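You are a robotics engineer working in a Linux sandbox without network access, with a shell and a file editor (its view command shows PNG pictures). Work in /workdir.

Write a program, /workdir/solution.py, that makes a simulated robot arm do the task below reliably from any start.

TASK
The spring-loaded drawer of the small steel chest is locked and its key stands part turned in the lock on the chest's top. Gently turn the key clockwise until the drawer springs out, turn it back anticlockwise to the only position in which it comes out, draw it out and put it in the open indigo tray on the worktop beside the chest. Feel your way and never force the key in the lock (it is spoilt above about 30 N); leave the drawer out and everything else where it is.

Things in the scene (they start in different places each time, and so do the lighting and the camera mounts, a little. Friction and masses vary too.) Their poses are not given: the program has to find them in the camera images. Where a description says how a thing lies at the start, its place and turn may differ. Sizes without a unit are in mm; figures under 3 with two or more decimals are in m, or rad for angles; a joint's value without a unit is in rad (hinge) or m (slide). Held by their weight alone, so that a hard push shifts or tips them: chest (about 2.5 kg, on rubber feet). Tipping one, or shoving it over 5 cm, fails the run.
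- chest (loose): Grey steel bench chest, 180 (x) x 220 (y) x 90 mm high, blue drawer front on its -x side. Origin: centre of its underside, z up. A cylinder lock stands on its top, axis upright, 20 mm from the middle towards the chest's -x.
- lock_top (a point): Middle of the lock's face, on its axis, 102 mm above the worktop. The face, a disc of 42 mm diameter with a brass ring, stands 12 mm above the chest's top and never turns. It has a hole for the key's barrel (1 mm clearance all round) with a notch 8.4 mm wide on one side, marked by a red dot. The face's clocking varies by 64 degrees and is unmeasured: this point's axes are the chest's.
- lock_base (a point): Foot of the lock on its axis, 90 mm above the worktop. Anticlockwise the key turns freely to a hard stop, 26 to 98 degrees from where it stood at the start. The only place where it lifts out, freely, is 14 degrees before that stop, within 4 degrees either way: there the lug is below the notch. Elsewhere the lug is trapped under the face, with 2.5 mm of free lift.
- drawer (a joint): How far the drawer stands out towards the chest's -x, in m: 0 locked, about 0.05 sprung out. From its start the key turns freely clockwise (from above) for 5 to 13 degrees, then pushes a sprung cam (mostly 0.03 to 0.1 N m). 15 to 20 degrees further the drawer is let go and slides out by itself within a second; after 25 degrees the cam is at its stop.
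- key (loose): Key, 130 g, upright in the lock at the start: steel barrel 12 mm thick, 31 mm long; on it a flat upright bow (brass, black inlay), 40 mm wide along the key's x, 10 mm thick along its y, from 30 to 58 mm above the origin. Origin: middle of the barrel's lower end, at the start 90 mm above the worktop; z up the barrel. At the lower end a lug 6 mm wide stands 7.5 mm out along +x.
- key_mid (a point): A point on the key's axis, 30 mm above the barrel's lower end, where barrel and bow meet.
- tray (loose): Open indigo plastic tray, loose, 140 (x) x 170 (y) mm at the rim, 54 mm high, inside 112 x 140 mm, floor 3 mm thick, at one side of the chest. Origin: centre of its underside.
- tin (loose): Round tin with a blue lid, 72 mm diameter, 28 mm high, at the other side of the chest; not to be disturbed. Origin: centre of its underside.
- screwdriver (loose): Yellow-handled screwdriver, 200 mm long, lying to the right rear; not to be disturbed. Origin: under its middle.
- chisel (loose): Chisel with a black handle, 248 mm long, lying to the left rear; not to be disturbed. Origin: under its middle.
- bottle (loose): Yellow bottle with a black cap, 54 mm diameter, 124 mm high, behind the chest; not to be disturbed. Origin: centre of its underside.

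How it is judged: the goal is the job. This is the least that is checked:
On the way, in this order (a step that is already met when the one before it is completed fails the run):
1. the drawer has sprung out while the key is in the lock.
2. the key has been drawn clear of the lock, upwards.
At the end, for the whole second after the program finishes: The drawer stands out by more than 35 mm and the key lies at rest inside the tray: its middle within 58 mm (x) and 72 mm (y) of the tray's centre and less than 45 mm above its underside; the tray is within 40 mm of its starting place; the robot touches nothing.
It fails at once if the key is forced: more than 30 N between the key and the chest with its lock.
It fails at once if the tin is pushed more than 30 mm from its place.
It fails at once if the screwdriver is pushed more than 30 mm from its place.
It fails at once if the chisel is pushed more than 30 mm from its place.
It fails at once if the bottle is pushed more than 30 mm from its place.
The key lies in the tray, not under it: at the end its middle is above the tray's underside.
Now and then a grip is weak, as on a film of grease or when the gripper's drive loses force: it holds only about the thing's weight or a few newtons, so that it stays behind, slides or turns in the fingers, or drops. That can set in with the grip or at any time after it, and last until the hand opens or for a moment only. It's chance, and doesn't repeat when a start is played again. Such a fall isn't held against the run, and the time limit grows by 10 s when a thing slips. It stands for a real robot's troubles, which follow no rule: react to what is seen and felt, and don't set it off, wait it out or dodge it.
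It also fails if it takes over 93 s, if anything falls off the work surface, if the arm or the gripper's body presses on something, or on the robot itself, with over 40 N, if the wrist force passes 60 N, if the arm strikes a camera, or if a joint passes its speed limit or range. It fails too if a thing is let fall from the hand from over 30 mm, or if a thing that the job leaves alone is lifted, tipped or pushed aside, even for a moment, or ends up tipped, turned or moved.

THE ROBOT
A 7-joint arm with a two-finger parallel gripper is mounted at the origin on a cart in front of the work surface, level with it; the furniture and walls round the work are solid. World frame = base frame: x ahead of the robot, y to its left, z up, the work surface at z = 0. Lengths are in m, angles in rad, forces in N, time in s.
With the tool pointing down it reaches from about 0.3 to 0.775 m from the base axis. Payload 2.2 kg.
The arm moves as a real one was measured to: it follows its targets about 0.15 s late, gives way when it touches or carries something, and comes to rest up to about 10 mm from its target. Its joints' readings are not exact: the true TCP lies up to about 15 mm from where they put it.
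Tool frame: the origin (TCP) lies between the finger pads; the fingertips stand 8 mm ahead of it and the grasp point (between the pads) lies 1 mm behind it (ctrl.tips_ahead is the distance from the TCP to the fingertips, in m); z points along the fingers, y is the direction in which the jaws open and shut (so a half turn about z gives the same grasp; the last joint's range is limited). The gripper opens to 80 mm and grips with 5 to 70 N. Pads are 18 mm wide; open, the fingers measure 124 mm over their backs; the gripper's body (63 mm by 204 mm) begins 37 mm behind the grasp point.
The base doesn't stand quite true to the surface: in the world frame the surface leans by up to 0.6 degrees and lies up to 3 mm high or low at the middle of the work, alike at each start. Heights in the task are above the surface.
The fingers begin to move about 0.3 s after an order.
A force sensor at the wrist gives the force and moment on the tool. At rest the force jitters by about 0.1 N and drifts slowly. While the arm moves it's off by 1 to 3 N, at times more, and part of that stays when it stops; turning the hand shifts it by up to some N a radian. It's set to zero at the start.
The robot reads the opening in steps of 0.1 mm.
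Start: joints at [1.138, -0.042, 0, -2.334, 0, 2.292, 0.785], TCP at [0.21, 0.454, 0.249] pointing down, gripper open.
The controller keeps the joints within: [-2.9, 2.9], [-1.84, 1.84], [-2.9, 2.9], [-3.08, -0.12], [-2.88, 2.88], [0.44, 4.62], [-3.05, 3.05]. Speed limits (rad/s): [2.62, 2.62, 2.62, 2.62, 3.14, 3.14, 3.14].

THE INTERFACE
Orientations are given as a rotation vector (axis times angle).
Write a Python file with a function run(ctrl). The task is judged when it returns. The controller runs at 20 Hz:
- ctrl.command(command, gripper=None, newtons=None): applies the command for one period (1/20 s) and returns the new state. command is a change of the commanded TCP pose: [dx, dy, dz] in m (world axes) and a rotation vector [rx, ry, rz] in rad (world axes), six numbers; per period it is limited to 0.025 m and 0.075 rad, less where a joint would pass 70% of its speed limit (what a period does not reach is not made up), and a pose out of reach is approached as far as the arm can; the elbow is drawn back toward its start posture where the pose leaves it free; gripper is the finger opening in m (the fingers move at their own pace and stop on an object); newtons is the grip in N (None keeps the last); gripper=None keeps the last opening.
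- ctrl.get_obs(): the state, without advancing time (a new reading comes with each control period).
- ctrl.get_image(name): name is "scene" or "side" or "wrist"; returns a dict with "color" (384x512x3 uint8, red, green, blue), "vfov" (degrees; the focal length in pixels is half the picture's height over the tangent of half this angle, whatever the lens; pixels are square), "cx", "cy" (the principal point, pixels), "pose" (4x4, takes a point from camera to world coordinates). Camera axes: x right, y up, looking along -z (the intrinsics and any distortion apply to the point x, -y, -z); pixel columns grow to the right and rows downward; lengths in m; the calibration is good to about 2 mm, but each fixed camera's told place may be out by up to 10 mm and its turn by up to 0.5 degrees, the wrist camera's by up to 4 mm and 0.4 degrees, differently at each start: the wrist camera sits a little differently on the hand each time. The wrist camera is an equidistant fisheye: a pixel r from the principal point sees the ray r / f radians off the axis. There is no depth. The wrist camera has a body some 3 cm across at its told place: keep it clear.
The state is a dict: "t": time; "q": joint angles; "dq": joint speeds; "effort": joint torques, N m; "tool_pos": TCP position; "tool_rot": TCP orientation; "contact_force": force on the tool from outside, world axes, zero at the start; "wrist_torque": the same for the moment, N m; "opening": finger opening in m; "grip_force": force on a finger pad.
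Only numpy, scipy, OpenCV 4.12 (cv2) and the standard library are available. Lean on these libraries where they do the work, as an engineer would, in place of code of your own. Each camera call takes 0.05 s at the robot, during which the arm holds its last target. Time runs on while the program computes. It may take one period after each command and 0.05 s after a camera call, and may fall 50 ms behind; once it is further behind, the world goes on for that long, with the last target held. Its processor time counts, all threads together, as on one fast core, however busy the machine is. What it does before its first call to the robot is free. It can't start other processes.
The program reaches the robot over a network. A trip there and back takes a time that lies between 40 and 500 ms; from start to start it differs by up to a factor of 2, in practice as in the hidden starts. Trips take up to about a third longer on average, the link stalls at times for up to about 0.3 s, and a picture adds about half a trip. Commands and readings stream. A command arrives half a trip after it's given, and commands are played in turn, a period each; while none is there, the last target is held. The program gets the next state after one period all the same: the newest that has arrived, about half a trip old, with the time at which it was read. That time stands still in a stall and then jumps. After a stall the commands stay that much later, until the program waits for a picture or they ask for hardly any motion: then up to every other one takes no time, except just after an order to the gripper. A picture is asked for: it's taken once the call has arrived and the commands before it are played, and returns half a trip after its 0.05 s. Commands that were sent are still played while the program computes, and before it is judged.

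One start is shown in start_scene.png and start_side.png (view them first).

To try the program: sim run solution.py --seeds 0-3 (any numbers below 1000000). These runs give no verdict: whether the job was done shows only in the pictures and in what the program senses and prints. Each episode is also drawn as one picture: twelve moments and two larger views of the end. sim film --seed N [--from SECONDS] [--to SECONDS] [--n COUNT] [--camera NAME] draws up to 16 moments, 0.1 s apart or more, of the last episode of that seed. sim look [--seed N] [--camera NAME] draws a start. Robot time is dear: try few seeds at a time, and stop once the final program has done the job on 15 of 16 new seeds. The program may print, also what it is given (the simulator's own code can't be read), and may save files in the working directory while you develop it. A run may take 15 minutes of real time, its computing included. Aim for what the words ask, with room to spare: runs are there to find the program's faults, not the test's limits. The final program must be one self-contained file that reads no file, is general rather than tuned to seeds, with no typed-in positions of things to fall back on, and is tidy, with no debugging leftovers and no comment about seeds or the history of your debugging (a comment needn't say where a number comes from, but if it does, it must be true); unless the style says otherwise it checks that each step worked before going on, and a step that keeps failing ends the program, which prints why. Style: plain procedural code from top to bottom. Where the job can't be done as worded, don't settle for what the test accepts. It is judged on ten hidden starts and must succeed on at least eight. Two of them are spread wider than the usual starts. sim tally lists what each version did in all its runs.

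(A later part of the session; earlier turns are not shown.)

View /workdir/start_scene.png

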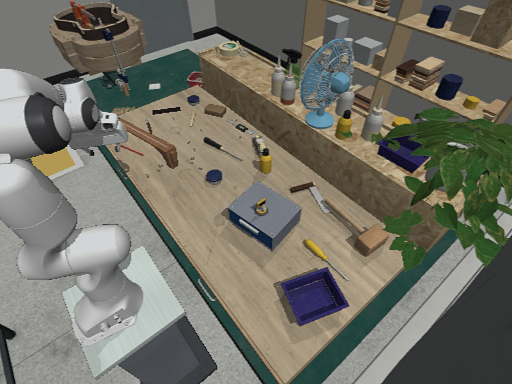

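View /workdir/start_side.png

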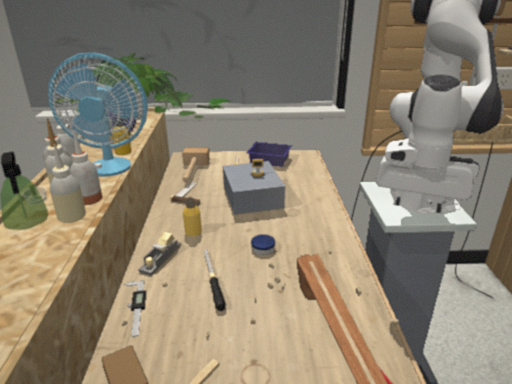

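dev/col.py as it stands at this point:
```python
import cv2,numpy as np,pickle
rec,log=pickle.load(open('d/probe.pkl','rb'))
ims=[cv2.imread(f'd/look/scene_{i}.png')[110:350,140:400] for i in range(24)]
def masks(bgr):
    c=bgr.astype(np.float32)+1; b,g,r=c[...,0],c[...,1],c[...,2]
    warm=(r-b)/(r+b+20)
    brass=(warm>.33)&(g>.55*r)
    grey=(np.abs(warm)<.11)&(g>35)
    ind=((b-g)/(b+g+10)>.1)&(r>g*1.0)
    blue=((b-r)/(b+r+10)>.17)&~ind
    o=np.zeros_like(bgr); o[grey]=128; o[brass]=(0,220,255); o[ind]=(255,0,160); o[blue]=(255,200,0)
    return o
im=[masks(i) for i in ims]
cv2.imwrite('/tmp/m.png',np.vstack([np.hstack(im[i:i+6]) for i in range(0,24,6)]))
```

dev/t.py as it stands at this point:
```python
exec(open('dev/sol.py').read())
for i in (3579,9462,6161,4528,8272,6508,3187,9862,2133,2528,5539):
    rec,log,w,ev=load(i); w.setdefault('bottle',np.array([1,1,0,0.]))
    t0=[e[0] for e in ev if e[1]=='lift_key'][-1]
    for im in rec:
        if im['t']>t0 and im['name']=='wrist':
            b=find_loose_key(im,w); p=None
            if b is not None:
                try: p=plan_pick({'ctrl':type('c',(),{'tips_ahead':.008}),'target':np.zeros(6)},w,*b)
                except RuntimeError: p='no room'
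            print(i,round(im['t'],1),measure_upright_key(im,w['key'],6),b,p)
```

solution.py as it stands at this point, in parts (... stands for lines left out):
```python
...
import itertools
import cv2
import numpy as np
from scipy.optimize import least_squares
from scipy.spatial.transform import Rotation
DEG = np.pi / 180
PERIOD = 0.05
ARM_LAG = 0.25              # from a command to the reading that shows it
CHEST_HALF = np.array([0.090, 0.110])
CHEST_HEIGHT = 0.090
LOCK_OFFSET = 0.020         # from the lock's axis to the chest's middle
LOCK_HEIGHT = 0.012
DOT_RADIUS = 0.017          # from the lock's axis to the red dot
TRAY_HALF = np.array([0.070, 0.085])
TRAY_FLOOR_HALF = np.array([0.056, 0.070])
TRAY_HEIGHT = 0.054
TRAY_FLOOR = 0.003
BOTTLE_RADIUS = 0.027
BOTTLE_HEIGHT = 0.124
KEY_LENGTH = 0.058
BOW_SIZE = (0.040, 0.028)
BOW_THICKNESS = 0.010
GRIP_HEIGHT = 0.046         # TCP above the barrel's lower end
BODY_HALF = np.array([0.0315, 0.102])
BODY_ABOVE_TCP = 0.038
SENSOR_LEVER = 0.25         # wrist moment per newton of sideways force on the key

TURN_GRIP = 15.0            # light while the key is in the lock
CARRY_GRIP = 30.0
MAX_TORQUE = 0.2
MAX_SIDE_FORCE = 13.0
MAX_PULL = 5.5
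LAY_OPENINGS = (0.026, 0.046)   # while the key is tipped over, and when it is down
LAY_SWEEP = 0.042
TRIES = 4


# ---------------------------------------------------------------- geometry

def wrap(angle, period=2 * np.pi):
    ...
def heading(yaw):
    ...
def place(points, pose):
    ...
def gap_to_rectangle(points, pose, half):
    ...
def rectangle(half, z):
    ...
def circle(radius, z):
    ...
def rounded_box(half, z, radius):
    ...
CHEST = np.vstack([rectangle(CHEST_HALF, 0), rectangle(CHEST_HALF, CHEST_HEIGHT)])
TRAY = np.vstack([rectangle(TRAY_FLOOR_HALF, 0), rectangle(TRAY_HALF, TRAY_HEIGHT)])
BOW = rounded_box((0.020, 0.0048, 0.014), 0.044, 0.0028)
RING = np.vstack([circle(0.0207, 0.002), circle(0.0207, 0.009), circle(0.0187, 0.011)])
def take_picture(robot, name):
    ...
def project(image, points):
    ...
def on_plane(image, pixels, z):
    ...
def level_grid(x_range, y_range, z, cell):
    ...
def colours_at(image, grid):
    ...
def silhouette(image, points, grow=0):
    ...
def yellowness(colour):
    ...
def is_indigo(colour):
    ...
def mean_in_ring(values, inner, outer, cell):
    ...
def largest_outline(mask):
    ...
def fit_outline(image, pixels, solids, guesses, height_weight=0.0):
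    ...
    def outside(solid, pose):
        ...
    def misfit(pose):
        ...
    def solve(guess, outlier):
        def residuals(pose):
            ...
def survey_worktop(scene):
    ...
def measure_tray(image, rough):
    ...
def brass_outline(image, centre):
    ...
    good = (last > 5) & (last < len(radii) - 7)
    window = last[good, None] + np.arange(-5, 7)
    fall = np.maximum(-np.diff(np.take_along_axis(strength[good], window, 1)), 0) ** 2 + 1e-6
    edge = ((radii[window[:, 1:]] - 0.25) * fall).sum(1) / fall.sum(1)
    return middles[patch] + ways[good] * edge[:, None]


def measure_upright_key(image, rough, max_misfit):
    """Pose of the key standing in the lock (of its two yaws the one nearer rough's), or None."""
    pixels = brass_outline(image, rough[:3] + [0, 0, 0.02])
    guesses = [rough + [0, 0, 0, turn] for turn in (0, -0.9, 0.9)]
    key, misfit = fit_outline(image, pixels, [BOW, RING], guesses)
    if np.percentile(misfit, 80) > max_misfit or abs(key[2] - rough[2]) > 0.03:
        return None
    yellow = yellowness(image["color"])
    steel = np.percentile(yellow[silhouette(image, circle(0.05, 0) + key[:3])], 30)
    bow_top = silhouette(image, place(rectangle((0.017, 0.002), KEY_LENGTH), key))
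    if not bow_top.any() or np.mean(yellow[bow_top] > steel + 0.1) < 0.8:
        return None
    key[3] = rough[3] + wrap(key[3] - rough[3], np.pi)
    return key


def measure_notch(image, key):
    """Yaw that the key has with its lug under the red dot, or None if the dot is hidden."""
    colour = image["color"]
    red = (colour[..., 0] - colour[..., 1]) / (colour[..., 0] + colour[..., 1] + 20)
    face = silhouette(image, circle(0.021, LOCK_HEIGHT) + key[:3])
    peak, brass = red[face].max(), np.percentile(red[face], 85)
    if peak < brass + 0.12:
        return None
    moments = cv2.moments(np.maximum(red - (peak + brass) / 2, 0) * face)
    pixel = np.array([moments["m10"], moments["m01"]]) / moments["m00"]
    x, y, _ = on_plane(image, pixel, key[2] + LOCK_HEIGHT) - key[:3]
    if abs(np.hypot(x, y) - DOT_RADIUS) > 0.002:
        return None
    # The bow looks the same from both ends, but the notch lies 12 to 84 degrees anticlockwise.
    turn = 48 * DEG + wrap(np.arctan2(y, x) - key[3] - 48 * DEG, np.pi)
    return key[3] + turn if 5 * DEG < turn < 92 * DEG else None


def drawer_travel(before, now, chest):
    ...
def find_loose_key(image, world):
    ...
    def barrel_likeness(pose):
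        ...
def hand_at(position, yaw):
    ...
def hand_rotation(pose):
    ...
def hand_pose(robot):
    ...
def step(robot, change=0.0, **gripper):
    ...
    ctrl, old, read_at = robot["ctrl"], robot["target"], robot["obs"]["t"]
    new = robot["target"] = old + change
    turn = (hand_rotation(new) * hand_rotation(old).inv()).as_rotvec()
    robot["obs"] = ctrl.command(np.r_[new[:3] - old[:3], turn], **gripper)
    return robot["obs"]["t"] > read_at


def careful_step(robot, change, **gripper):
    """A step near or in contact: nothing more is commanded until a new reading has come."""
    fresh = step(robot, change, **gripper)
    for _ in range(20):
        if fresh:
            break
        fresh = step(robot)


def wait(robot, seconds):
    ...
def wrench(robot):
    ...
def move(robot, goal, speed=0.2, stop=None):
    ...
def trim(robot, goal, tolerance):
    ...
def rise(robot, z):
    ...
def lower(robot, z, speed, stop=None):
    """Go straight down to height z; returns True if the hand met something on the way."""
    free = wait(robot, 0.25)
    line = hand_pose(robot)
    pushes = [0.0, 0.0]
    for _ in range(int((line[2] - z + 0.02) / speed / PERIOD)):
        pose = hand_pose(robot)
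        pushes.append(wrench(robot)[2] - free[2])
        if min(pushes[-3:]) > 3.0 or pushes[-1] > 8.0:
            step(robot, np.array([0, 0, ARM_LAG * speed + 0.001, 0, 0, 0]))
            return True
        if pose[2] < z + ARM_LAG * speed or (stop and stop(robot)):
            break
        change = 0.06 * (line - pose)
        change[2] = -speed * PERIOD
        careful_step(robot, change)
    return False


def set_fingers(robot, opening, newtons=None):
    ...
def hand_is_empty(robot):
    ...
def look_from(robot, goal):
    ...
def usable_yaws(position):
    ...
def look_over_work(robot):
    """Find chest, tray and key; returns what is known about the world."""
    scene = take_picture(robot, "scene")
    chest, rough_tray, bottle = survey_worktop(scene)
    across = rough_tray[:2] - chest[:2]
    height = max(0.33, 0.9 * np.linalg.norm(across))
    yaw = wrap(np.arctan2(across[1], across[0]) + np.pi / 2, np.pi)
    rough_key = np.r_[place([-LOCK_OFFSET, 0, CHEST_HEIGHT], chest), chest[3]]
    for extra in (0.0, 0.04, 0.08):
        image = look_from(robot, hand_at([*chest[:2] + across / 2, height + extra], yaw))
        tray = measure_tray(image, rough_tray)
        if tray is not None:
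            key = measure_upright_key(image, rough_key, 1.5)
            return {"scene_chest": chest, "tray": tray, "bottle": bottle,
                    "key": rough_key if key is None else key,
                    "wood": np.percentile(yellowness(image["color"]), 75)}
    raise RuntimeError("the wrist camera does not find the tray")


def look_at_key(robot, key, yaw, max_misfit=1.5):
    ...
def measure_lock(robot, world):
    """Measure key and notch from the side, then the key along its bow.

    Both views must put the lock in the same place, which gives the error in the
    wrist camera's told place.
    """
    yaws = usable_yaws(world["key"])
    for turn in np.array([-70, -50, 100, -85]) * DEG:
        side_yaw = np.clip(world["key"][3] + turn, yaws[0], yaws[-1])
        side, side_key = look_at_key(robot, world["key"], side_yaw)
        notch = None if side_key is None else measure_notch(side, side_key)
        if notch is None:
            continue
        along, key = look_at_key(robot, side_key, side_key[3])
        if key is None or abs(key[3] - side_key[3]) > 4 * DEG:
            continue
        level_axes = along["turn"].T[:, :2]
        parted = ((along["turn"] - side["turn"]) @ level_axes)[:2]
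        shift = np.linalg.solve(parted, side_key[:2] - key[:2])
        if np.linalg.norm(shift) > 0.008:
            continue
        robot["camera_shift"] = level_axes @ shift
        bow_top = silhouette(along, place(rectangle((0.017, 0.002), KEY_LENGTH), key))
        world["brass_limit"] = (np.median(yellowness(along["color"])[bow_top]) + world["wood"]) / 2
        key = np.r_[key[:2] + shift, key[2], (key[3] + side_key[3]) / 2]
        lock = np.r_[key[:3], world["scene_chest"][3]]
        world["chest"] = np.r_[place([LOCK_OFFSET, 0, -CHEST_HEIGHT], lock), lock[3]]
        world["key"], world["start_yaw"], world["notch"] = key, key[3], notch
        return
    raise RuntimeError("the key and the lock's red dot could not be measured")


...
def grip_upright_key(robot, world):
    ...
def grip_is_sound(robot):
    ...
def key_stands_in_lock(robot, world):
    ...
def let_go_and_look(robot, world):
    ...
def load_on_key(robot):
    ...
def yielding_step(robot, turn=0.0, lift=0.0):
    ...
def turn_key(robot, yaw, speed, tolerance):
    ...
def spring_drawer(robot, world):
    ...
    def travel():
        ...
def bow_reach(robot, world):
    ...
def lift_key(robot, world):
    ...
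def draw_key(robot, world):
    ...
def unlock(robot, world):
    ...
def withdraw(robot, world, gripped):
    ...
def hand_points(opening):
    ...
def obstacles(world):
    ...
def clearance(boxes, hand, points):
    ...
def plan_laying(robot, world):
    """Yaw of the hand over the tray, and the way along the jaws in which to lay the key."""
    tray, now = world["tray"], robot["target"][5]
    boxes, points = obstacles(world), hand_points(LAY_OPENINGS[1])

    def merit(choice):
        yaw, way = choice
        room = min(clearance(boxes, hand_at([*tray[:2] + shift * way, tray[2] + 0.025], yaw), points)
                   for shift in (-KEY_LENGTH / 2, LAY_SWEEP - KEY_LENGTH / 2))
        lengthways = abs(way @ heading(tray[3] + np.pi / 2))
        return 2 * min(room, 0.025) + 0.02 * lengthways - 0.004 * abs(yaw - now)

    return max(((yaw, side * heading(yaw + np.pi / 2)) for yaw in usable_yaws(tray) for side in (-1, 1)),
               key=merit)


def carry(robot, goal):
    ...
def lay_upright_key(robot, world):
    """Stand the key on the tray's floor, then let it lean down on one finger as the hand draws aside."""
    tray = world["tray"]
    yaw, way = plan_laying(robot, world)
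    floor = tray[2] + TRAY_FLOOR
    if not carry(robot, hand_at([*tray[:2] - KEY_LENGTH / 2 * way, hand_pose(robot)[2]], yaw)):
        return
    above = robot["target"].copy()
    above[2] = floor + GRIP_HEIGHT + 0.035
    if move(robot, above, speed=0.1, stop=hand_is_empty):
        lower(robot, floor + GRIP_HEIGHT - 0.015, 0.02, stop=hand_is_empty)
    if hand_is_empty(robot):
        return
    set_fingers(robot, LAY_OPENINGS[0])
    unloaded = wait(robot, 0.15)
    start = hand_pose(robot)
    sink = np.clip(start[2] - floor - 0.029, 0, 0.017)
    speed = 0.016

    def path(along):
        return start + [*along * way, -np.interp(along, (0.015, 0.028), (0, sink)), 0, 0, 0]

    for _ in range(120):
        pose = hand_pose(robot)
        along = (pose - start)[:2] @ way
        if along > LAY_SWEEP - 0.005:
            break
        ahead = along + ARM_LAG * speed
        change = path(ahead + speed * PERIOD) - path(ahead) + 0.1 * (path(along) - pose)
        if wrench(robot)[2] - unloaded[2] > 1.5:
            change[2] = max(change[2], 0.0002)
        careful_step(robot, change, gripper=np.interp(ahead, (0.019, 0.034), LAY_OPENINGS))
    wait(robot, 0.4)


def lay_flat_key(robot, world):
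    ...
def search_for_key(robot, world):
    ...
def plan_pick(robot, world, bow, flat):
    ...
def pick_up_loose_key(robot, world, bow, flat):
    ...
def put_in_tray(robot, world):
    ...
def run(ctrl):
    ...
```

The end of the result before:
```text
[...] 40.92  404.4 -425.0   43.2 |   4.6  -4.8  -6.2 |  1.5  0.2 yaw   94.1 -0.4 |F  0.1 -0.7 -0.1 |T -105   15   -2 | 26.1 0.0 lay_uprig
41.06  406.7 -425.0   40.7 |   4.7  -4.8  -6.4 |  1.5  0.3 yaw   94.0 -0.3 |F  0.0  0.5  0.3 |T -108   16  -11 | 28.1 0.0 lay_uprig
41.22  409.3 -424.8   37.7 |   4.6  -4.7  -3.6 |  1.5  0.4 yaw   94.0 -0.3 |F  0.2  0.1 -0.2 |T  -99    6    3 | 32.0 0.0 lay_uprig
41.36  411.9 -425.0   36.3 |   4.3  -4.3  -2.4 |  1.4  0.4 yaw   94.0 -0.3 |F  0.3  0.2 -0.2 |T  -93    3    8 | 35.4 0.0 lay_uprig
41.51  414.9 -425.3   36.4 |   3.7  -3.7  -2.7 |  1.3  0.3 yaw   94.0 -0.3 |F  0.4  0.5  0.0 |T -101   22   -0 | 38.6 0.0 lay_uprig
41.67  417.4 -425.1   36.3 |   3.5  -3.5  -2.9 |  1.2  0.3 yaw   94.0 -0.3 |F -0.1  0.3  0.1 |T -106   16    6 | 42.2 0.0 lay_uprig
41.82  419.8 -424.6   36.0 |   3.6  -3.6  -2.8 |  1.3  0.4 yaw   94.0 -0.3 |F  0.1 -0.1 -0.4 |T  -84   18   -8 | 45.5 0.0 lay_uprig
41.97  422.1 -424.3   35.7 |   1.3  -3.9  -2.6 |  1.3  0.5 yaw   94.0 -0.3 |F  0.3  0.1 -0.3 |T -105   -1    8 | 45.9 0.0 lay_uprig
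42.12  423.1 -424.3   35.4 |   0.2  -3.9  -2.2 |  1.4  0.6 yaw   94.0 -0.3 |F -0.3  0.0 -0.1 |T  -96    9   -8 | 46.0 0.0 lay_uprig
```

```bash
cd /workdir; python3 - <<'E'
s=open('solution.py').read()
def rep(b,a):
    global s
    assert s.count(a)==1,(a,s.count(a)); s=s.replace(a,b)
rep('LAY_OPENING = 0.026\nLAY_SWEEP = 0.052','LAY_OPENINGS = (0.026, 0.046)   # while the key is tipped over, and when it is down\nLAY_SWEEP = 0.042')
rep('hand_points(LAY_OPENING)','hand_points(LAY_OPENINGS[1])')
rep('tray[:2] - LAY_SWEEP / 2 * way','tray[:2] - KEY_LENGTH / 2 * way')
rep('for shift in (-LAY_SWEEP / 2, LAY_SWEEP / 2))','for shift in (-KEY_LENGTH / 2, LAY_SWEEP - KEY_LENGTH / 2))')
rep('set_fingers(robot, LAY_OPENING)','set_fingers(robot, LAY_OPENINGS[0])')
rep('(0.019, 0.040), (0, sink)','(0.015, 0.028), (0, sink)')
rep('''    speed = 0.02

''','''    speed = 0.016

''')
rep('''        careful_step(robot, change)
    wait(robot, 0.4)''','''        careful_step(robot, change, gripper=np.interp(ahead, (0.019, 0.034), LAY_OPENINGS))
    wait(robot, 0.4)''')
rep('def careful_step(robot, change):','def careful_step(robot, change, **gripper):')
rep('fresh = step(robot, change)\n','fresh = step(robot, change, **gripper)\n')
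open('solution.py','w').write(s)
E
cat > dev/ends.py <<'E'
import sys,cv2,glob,os,numpy as np
o=[]
for s in sys.argv[1:]:
    f=max(glob.glob(f'pics/film_*_{s}.png'),key=os.path.getmtime); v=cv2.resize(cv2.imread(f)[675:],(900,338)); cv2.putText(v,s,(150,25),0,.9,(0,0,255),2); o.append(v)
cv2.imwrite('/tmp/m.png',np.vstack([np.hstack(o[i:i+2]) for i in range(0,len(o),2)]))
E
sim run solution.py --seeds 1001-1008; python3 dev/ends.py $(seq 1001 1008)
```

View /tmp/m.png

```text
seed 1001: ran (40.24 s, 0.17 s of it while the program computed)
  peaks (forces smoothed over 0.04 s; joint_speed as a share of its limit): {'wrist_N': 6.38, 'joint_speed': 0.46}
  printed:
    the drawer is out
    the key is out of the lock
    done: the key lies in the tray
seed 1002: ran (43.85 s, 0.16 s of it while the program computed)
  peaks (forces smoothed over 0.04 s; joint_speed as a share of its limit): {'wrist_N': 7.36, 'joint_speed': 0.34}
  printed:
    the drawer is out
    the key is out of the lock
    done: the key lies in the tray
seed 1003: ran (46.45 s, 0.16 s of it while the program computed)
  peaks (forces smoothed over 0.04 s; joint_speed as a share of its limit): {'wrist_N': 5.95, 'joint_speed': 0.41}
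  printed:
    the drawer is out
    the key is out of the lock
    done: the key lies in the tray
seed 1004: ran (43.8 s, 0.23 s of it while the program computed)
  peaks (forces smoothed over 0.04 s; joint_speed as a share of its limit): {'wrist_N': 5.78, 'joint_speed': 0.34}
  printed:
    the drawer is out
    the key is out of the lock
    done: the key lies in the tray
seed 1005: ran (57.06 s, 0.3 s of it while the program computed)
  peaks (forces smoothed over 0.04 s; joint_speed as a share of its limit): {'wrist_N': 7.44, 'joint_speed': 0.32}
  printed:
    the drawer is out
    the key has not come with the hand: looking for it
    the key is out of the lock
    done: the key lies in the tray
seed 1006: ran (48.26 s, 0.17 s of it while the program computed)
  peaks (forces smoothed over 0.04 s; joint_speed as a share of its limit): {'wrist_N': 5.84, 'joint_speed': 0.42}
  printed:
    the drawer is out
    the key is out of the lock
    done: the key lies in the tray
seed 1007: ran (45.17 s, 0.21 s of it while the program computed)
  peaks (forces smoothed over 0.04 s; joint_speed as a share of its limit): {'wrist_N': 7.41, 'joint_speed': 0.34}
  printed:
    the drawer is out
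    the key is out of the lock
    done: the key lies in the tray
seed 1008: ran (57.42 s, 0.21 s of it while the program computed)
  peaks (forces smoothed over 0.04 s; joint_speed as a share of its limit): {'wrist_N': 7.85, 'joint_speed': 0.37}
  printed:
    the drawer is not out yet: taking a new grip
    the drawer is out
    the key is out of the lock
    done: the key lies in the tray
seed 1001 drawn, picture: /workdir/pics/film_51_1001.png
seed 1002 drawn, picture: /workdir/pics/film_51_1002.png
seed 1003 drawn, picture: /workdir/pics/film_51_1003.png
seed 1004 drawn, picture: /workdir/pics/film_51_1004.png
seed 1005 drawn, picture: /workdir/pics/film_51_1005.png
seed 1006 drawn, picture: /workdir/pics/film_51_1006.png
seed 1007 drawn, picture: /workdir/pics/film_51_1007.png
seed 1008 drawn, picture: /workdir/pics/film_51_1008.png
8 run
```

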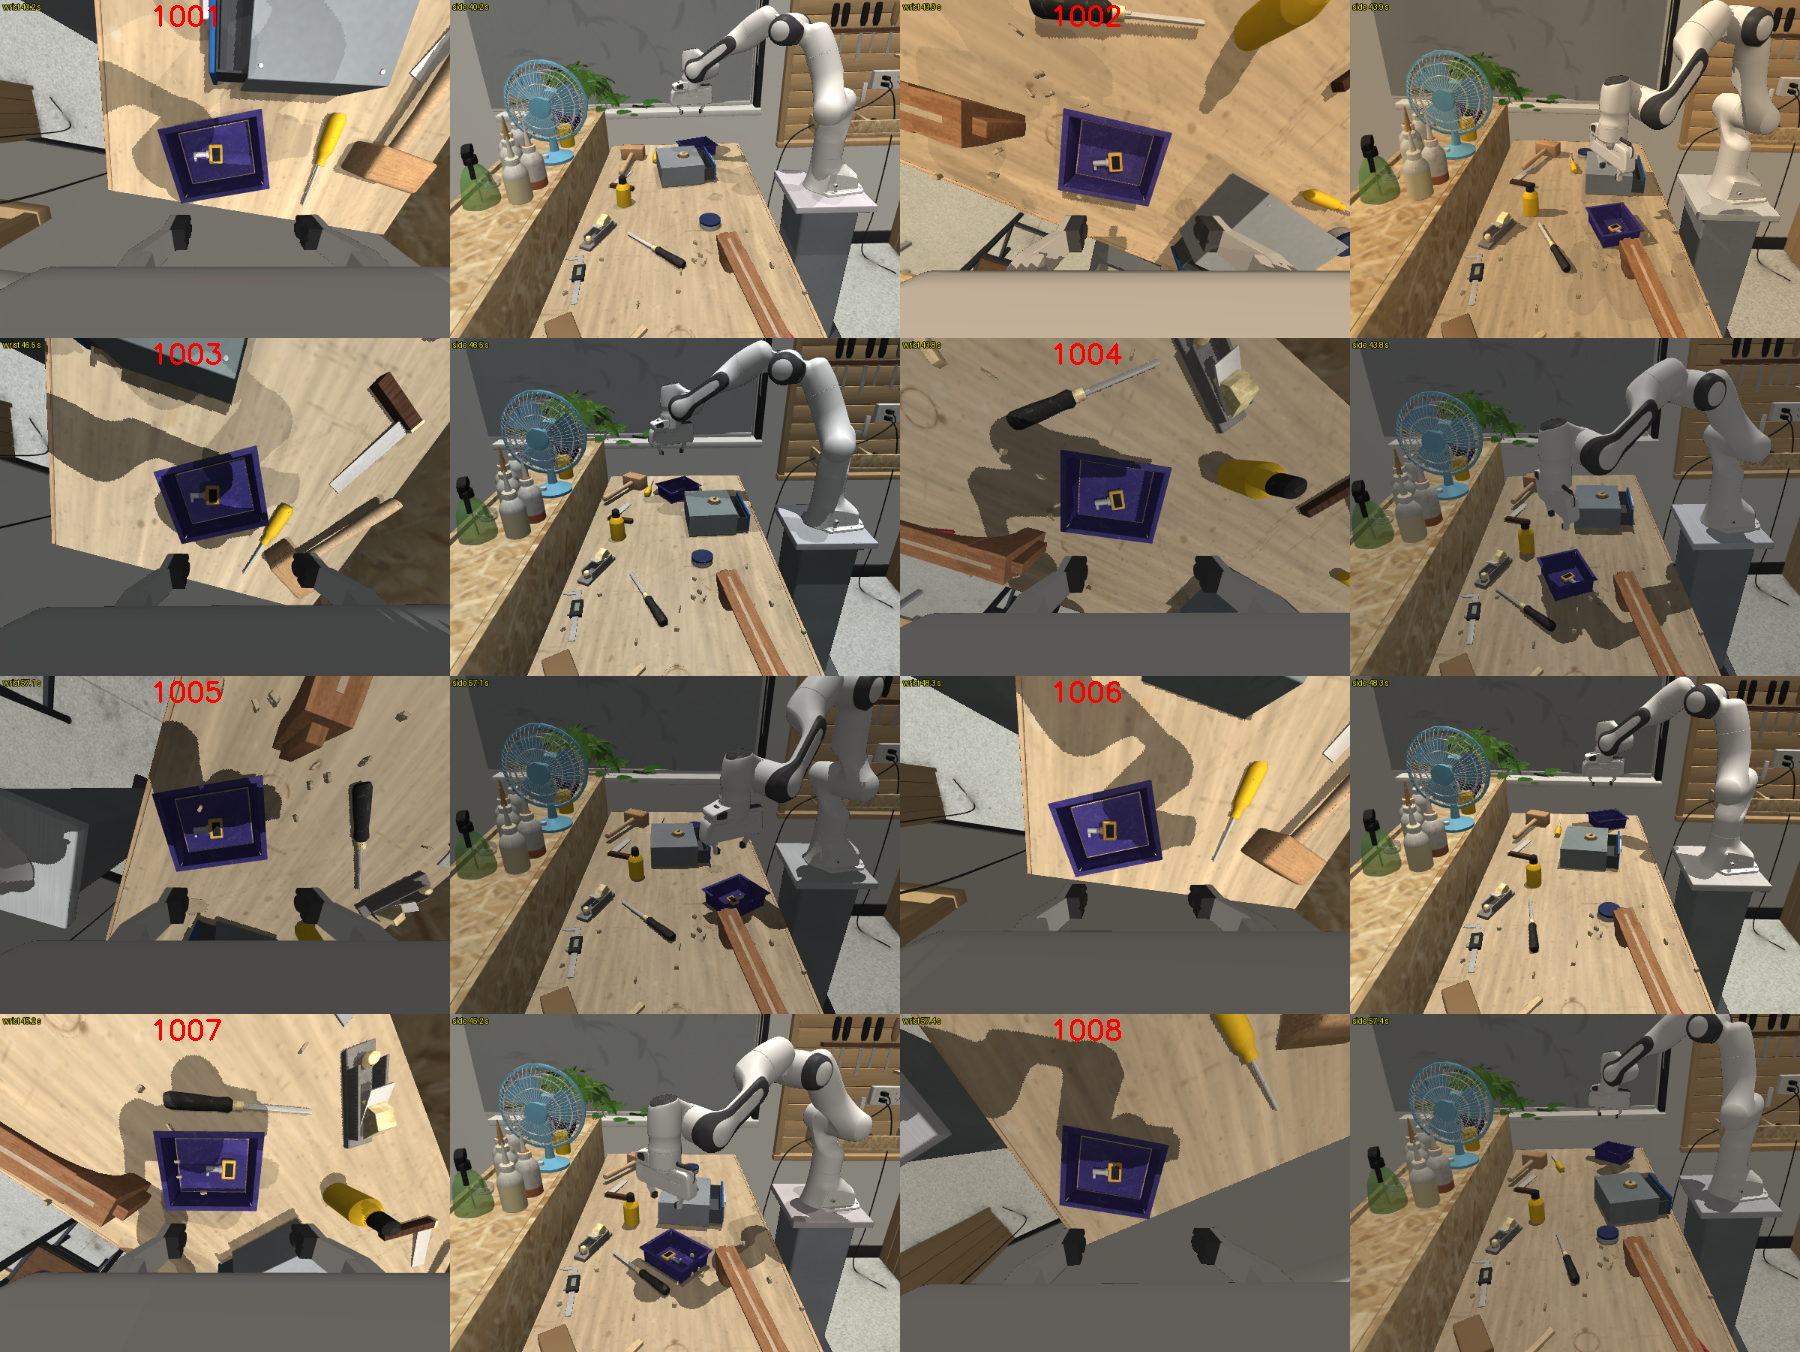

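```bash
cd /workdir; sim run solution.py --seeds 1009-1016 | grep -v drawn; python3 dev/ends.py $(seq 1009 1016)
```

View /tmp/m.png

```text
seed 1009: ran (54.15 s, 0.44 s of it while the program computed)
  peaks (forces smoothed over 0.04 s; joint_speed as a share of its limit): {'wrist_N': 6.85, 'joint_speed': 0.44}
  printed:
    the drawer is not out yet: taking a new grip
    the drawer is out
    the key is out of the lock
    done: the key lies in the tray
seed 1010: ran (17.1 s, 0.6 s of it while the program computed)
  peaks (forces smoothed over 0.04 s; joint_speed as a share of its limit): {'wrist_N': 0.83, 'joint_speed': 0.39}
  printed:
    stopped: the key and the lock's red dot could not be measured
seed 1011: ran (41.82 s, 0.33 s of it while the program computed)
  peaks (forces smoothed over 0.04 s; joint_speed as a share of its limit): {'wrist_N': 6.83, 'joint_speed': 0.36}
  printed:
    the drawer is out
    the key is out of the lock
    done: the key lies in the tray
seed 1012: ran (45.33 s, 0.27 s of it while the program computed)
  peaks (forces smoothed over 0.04 s; joint_speed as a share of its limit): {'wrist_N': 6.4, 'joint_speed': 0.35}
  printed:
    the drawer is out
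    the key is out of the lock
    done: the key lies in the tray
seed 1013: ran (47.09 s, 0.36 s of it while the program computed)
  peaks (forces smoothed over 0.04 s; joint_speed as a share of its limit): {'wrist_N': 7.47, 'joint_speed': 0.34}
  printed:
    the drawer is out
    the key is out of the lock
    done: the key lies in the tray
seed 1014: ran (53.24 s, 0.24 s of it while the program computed)
  peaks (forces smoothed over 0.04 s; joint_speed as a share of its limit): {'wrist_N': 6.0, 'joint_speed': 0.33}
  printed:
    the drawer is not out yet: taking a new grip
    the drawer is out
    the key is out of the lock
    done: the key lies in the tray
seed 1015: ran (50.34 s, 0.32 s of it while the program computed)
  peaks (forces smoothed over 0.04 s; joint_speed as a share of its limit): {'wrist_N': 6.12, 'joint_speed': 0.41}
  printed:
    the drawer is not out yet: taking a new grip
    the drawer is out
    the key is out of the lock
    done: the key lies in the tray
seed 1016: ran (43.85 s, 0.29 s of it while the program computed)
  peaks (forces smoothed over 0.04 s; joint_speed as a share of its limit): {'wrist_N': 5.49, 'joint_speed': 0.32}
  printed:
    the drawer is out
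    the key is out of the lock
    done: the key lies in the tray
8 run
```

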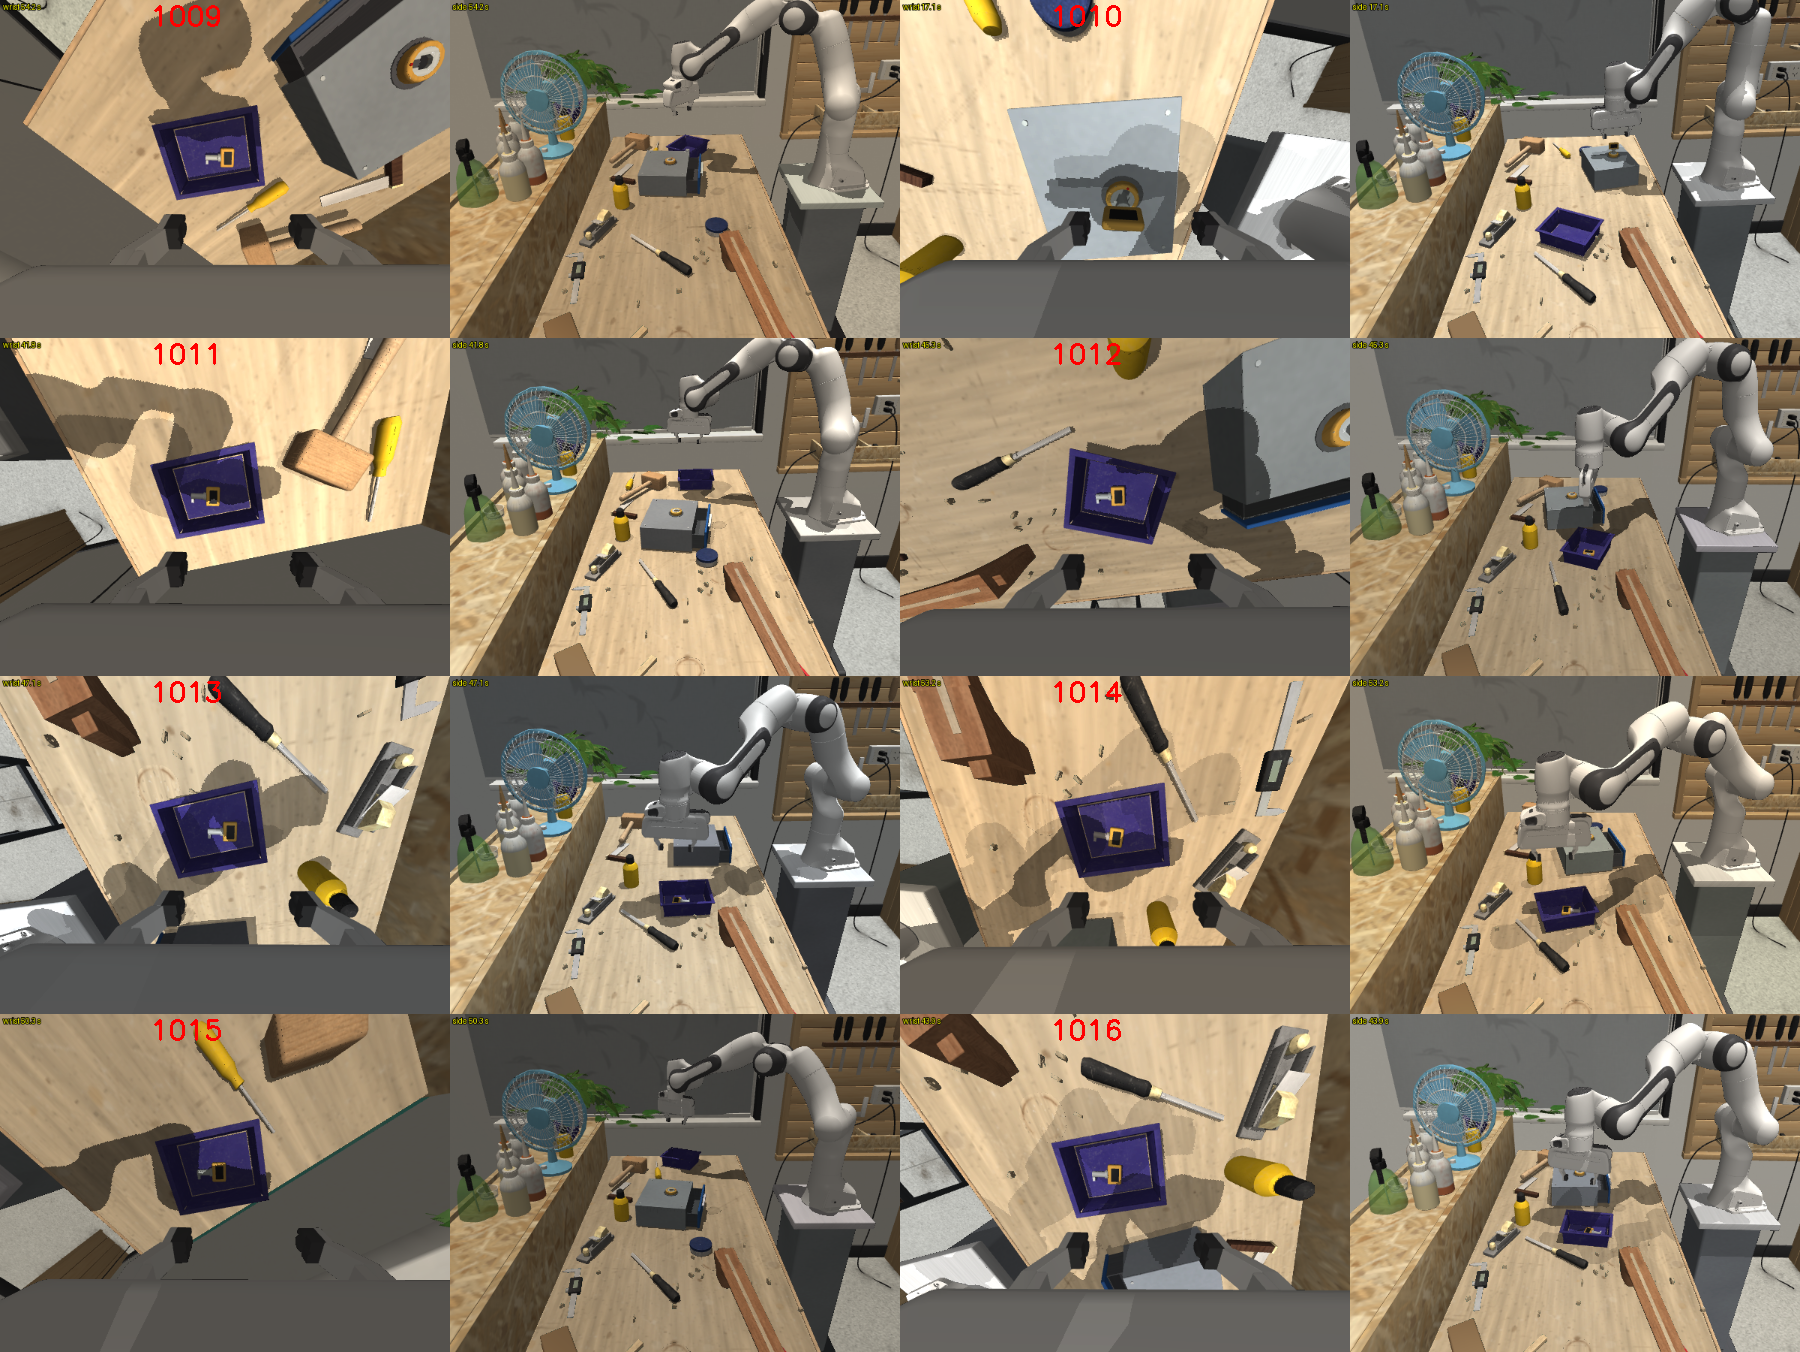

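```bash
cd /workdir; cp solution.py dev/v_final1.py; sim run dev/harness.py --seeds 1010 | tee /tmp/o; f=$(grep -o 'r_[0-9]*' /tmp/o | cut -c3-); cat > dev/t.py <<E
exec(open('dev/sol.py').read())
rec,log,w,ev=load($f)
print([(e[1],e[2]) for e in ev if e[1] in('measure_upright_key','measure_notch')])
o=[]
for im in rec[2:]:
    k=measure_upright_key(im,w['key'],6); c=im['color']; red=(c[...,0]-c[...,1])/(c[...,0]+c[...,1]+20)
    face=silhouette(im,circle(.021,.012)+k[:3]); y,x=np.unravel_index((red*face).argmax(),red.shape); d=on_plane(im,[x,y],k[2]+.012)-k[:3]
    print(k,red[face].max(),np.percentile(red[face],85),np.hypot(*d[:2]),np.degrees(np.arctan2(-d[1],-d[0])-k[3]))
    o.append(cv2.resize(cv2.getRectSubPix(bgr(im),(170,170),tuple(project(im,k[:3]+[0,0,.02]))),(400,400)))
cv2.imwrite('/tmp/m.png',np.hstack(o)); print(w['scene_chest'])
E
python3 dev/t.py
```

View /tmp/m.png

```text
seed 1010: ran (17.09 s, 0.57 s of it while the program computed)
  peaks (forces smoothed over 0.04 s; joint_speed as a share of its limit): {'wrist_N': 0.84, 'joint_speed': 0.39}
  printed:
    stopped: the key and the lock's red dot could not be measured
      d/r_382.pkl
seed 1010 drawn, picture: /workdir/pics/film_60_1010.png
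1 run
[('measure_upright_key', array([ 0.4244, -0.0883,  0.0609,  0.0442])), ('measure_upright_key', None), ('measure_upright_key', None), ('measure_upright_key', array([ 0.435 , -0.0646,  0.0871,  0.0386])), ('measure_notch', None), ('measure_upright_key', None)]
Traceback (most recent call last):
  File "/workdir/dev/t.py", line 6, in <module>
    k=measure_upright_key(im,w['key'],6); c=im['color']; red=(c[...,0]-c[...,1])/(c[...,0]+c[...,1]+20)
                             ~^^^^^^^
KeyError: 'key'
```

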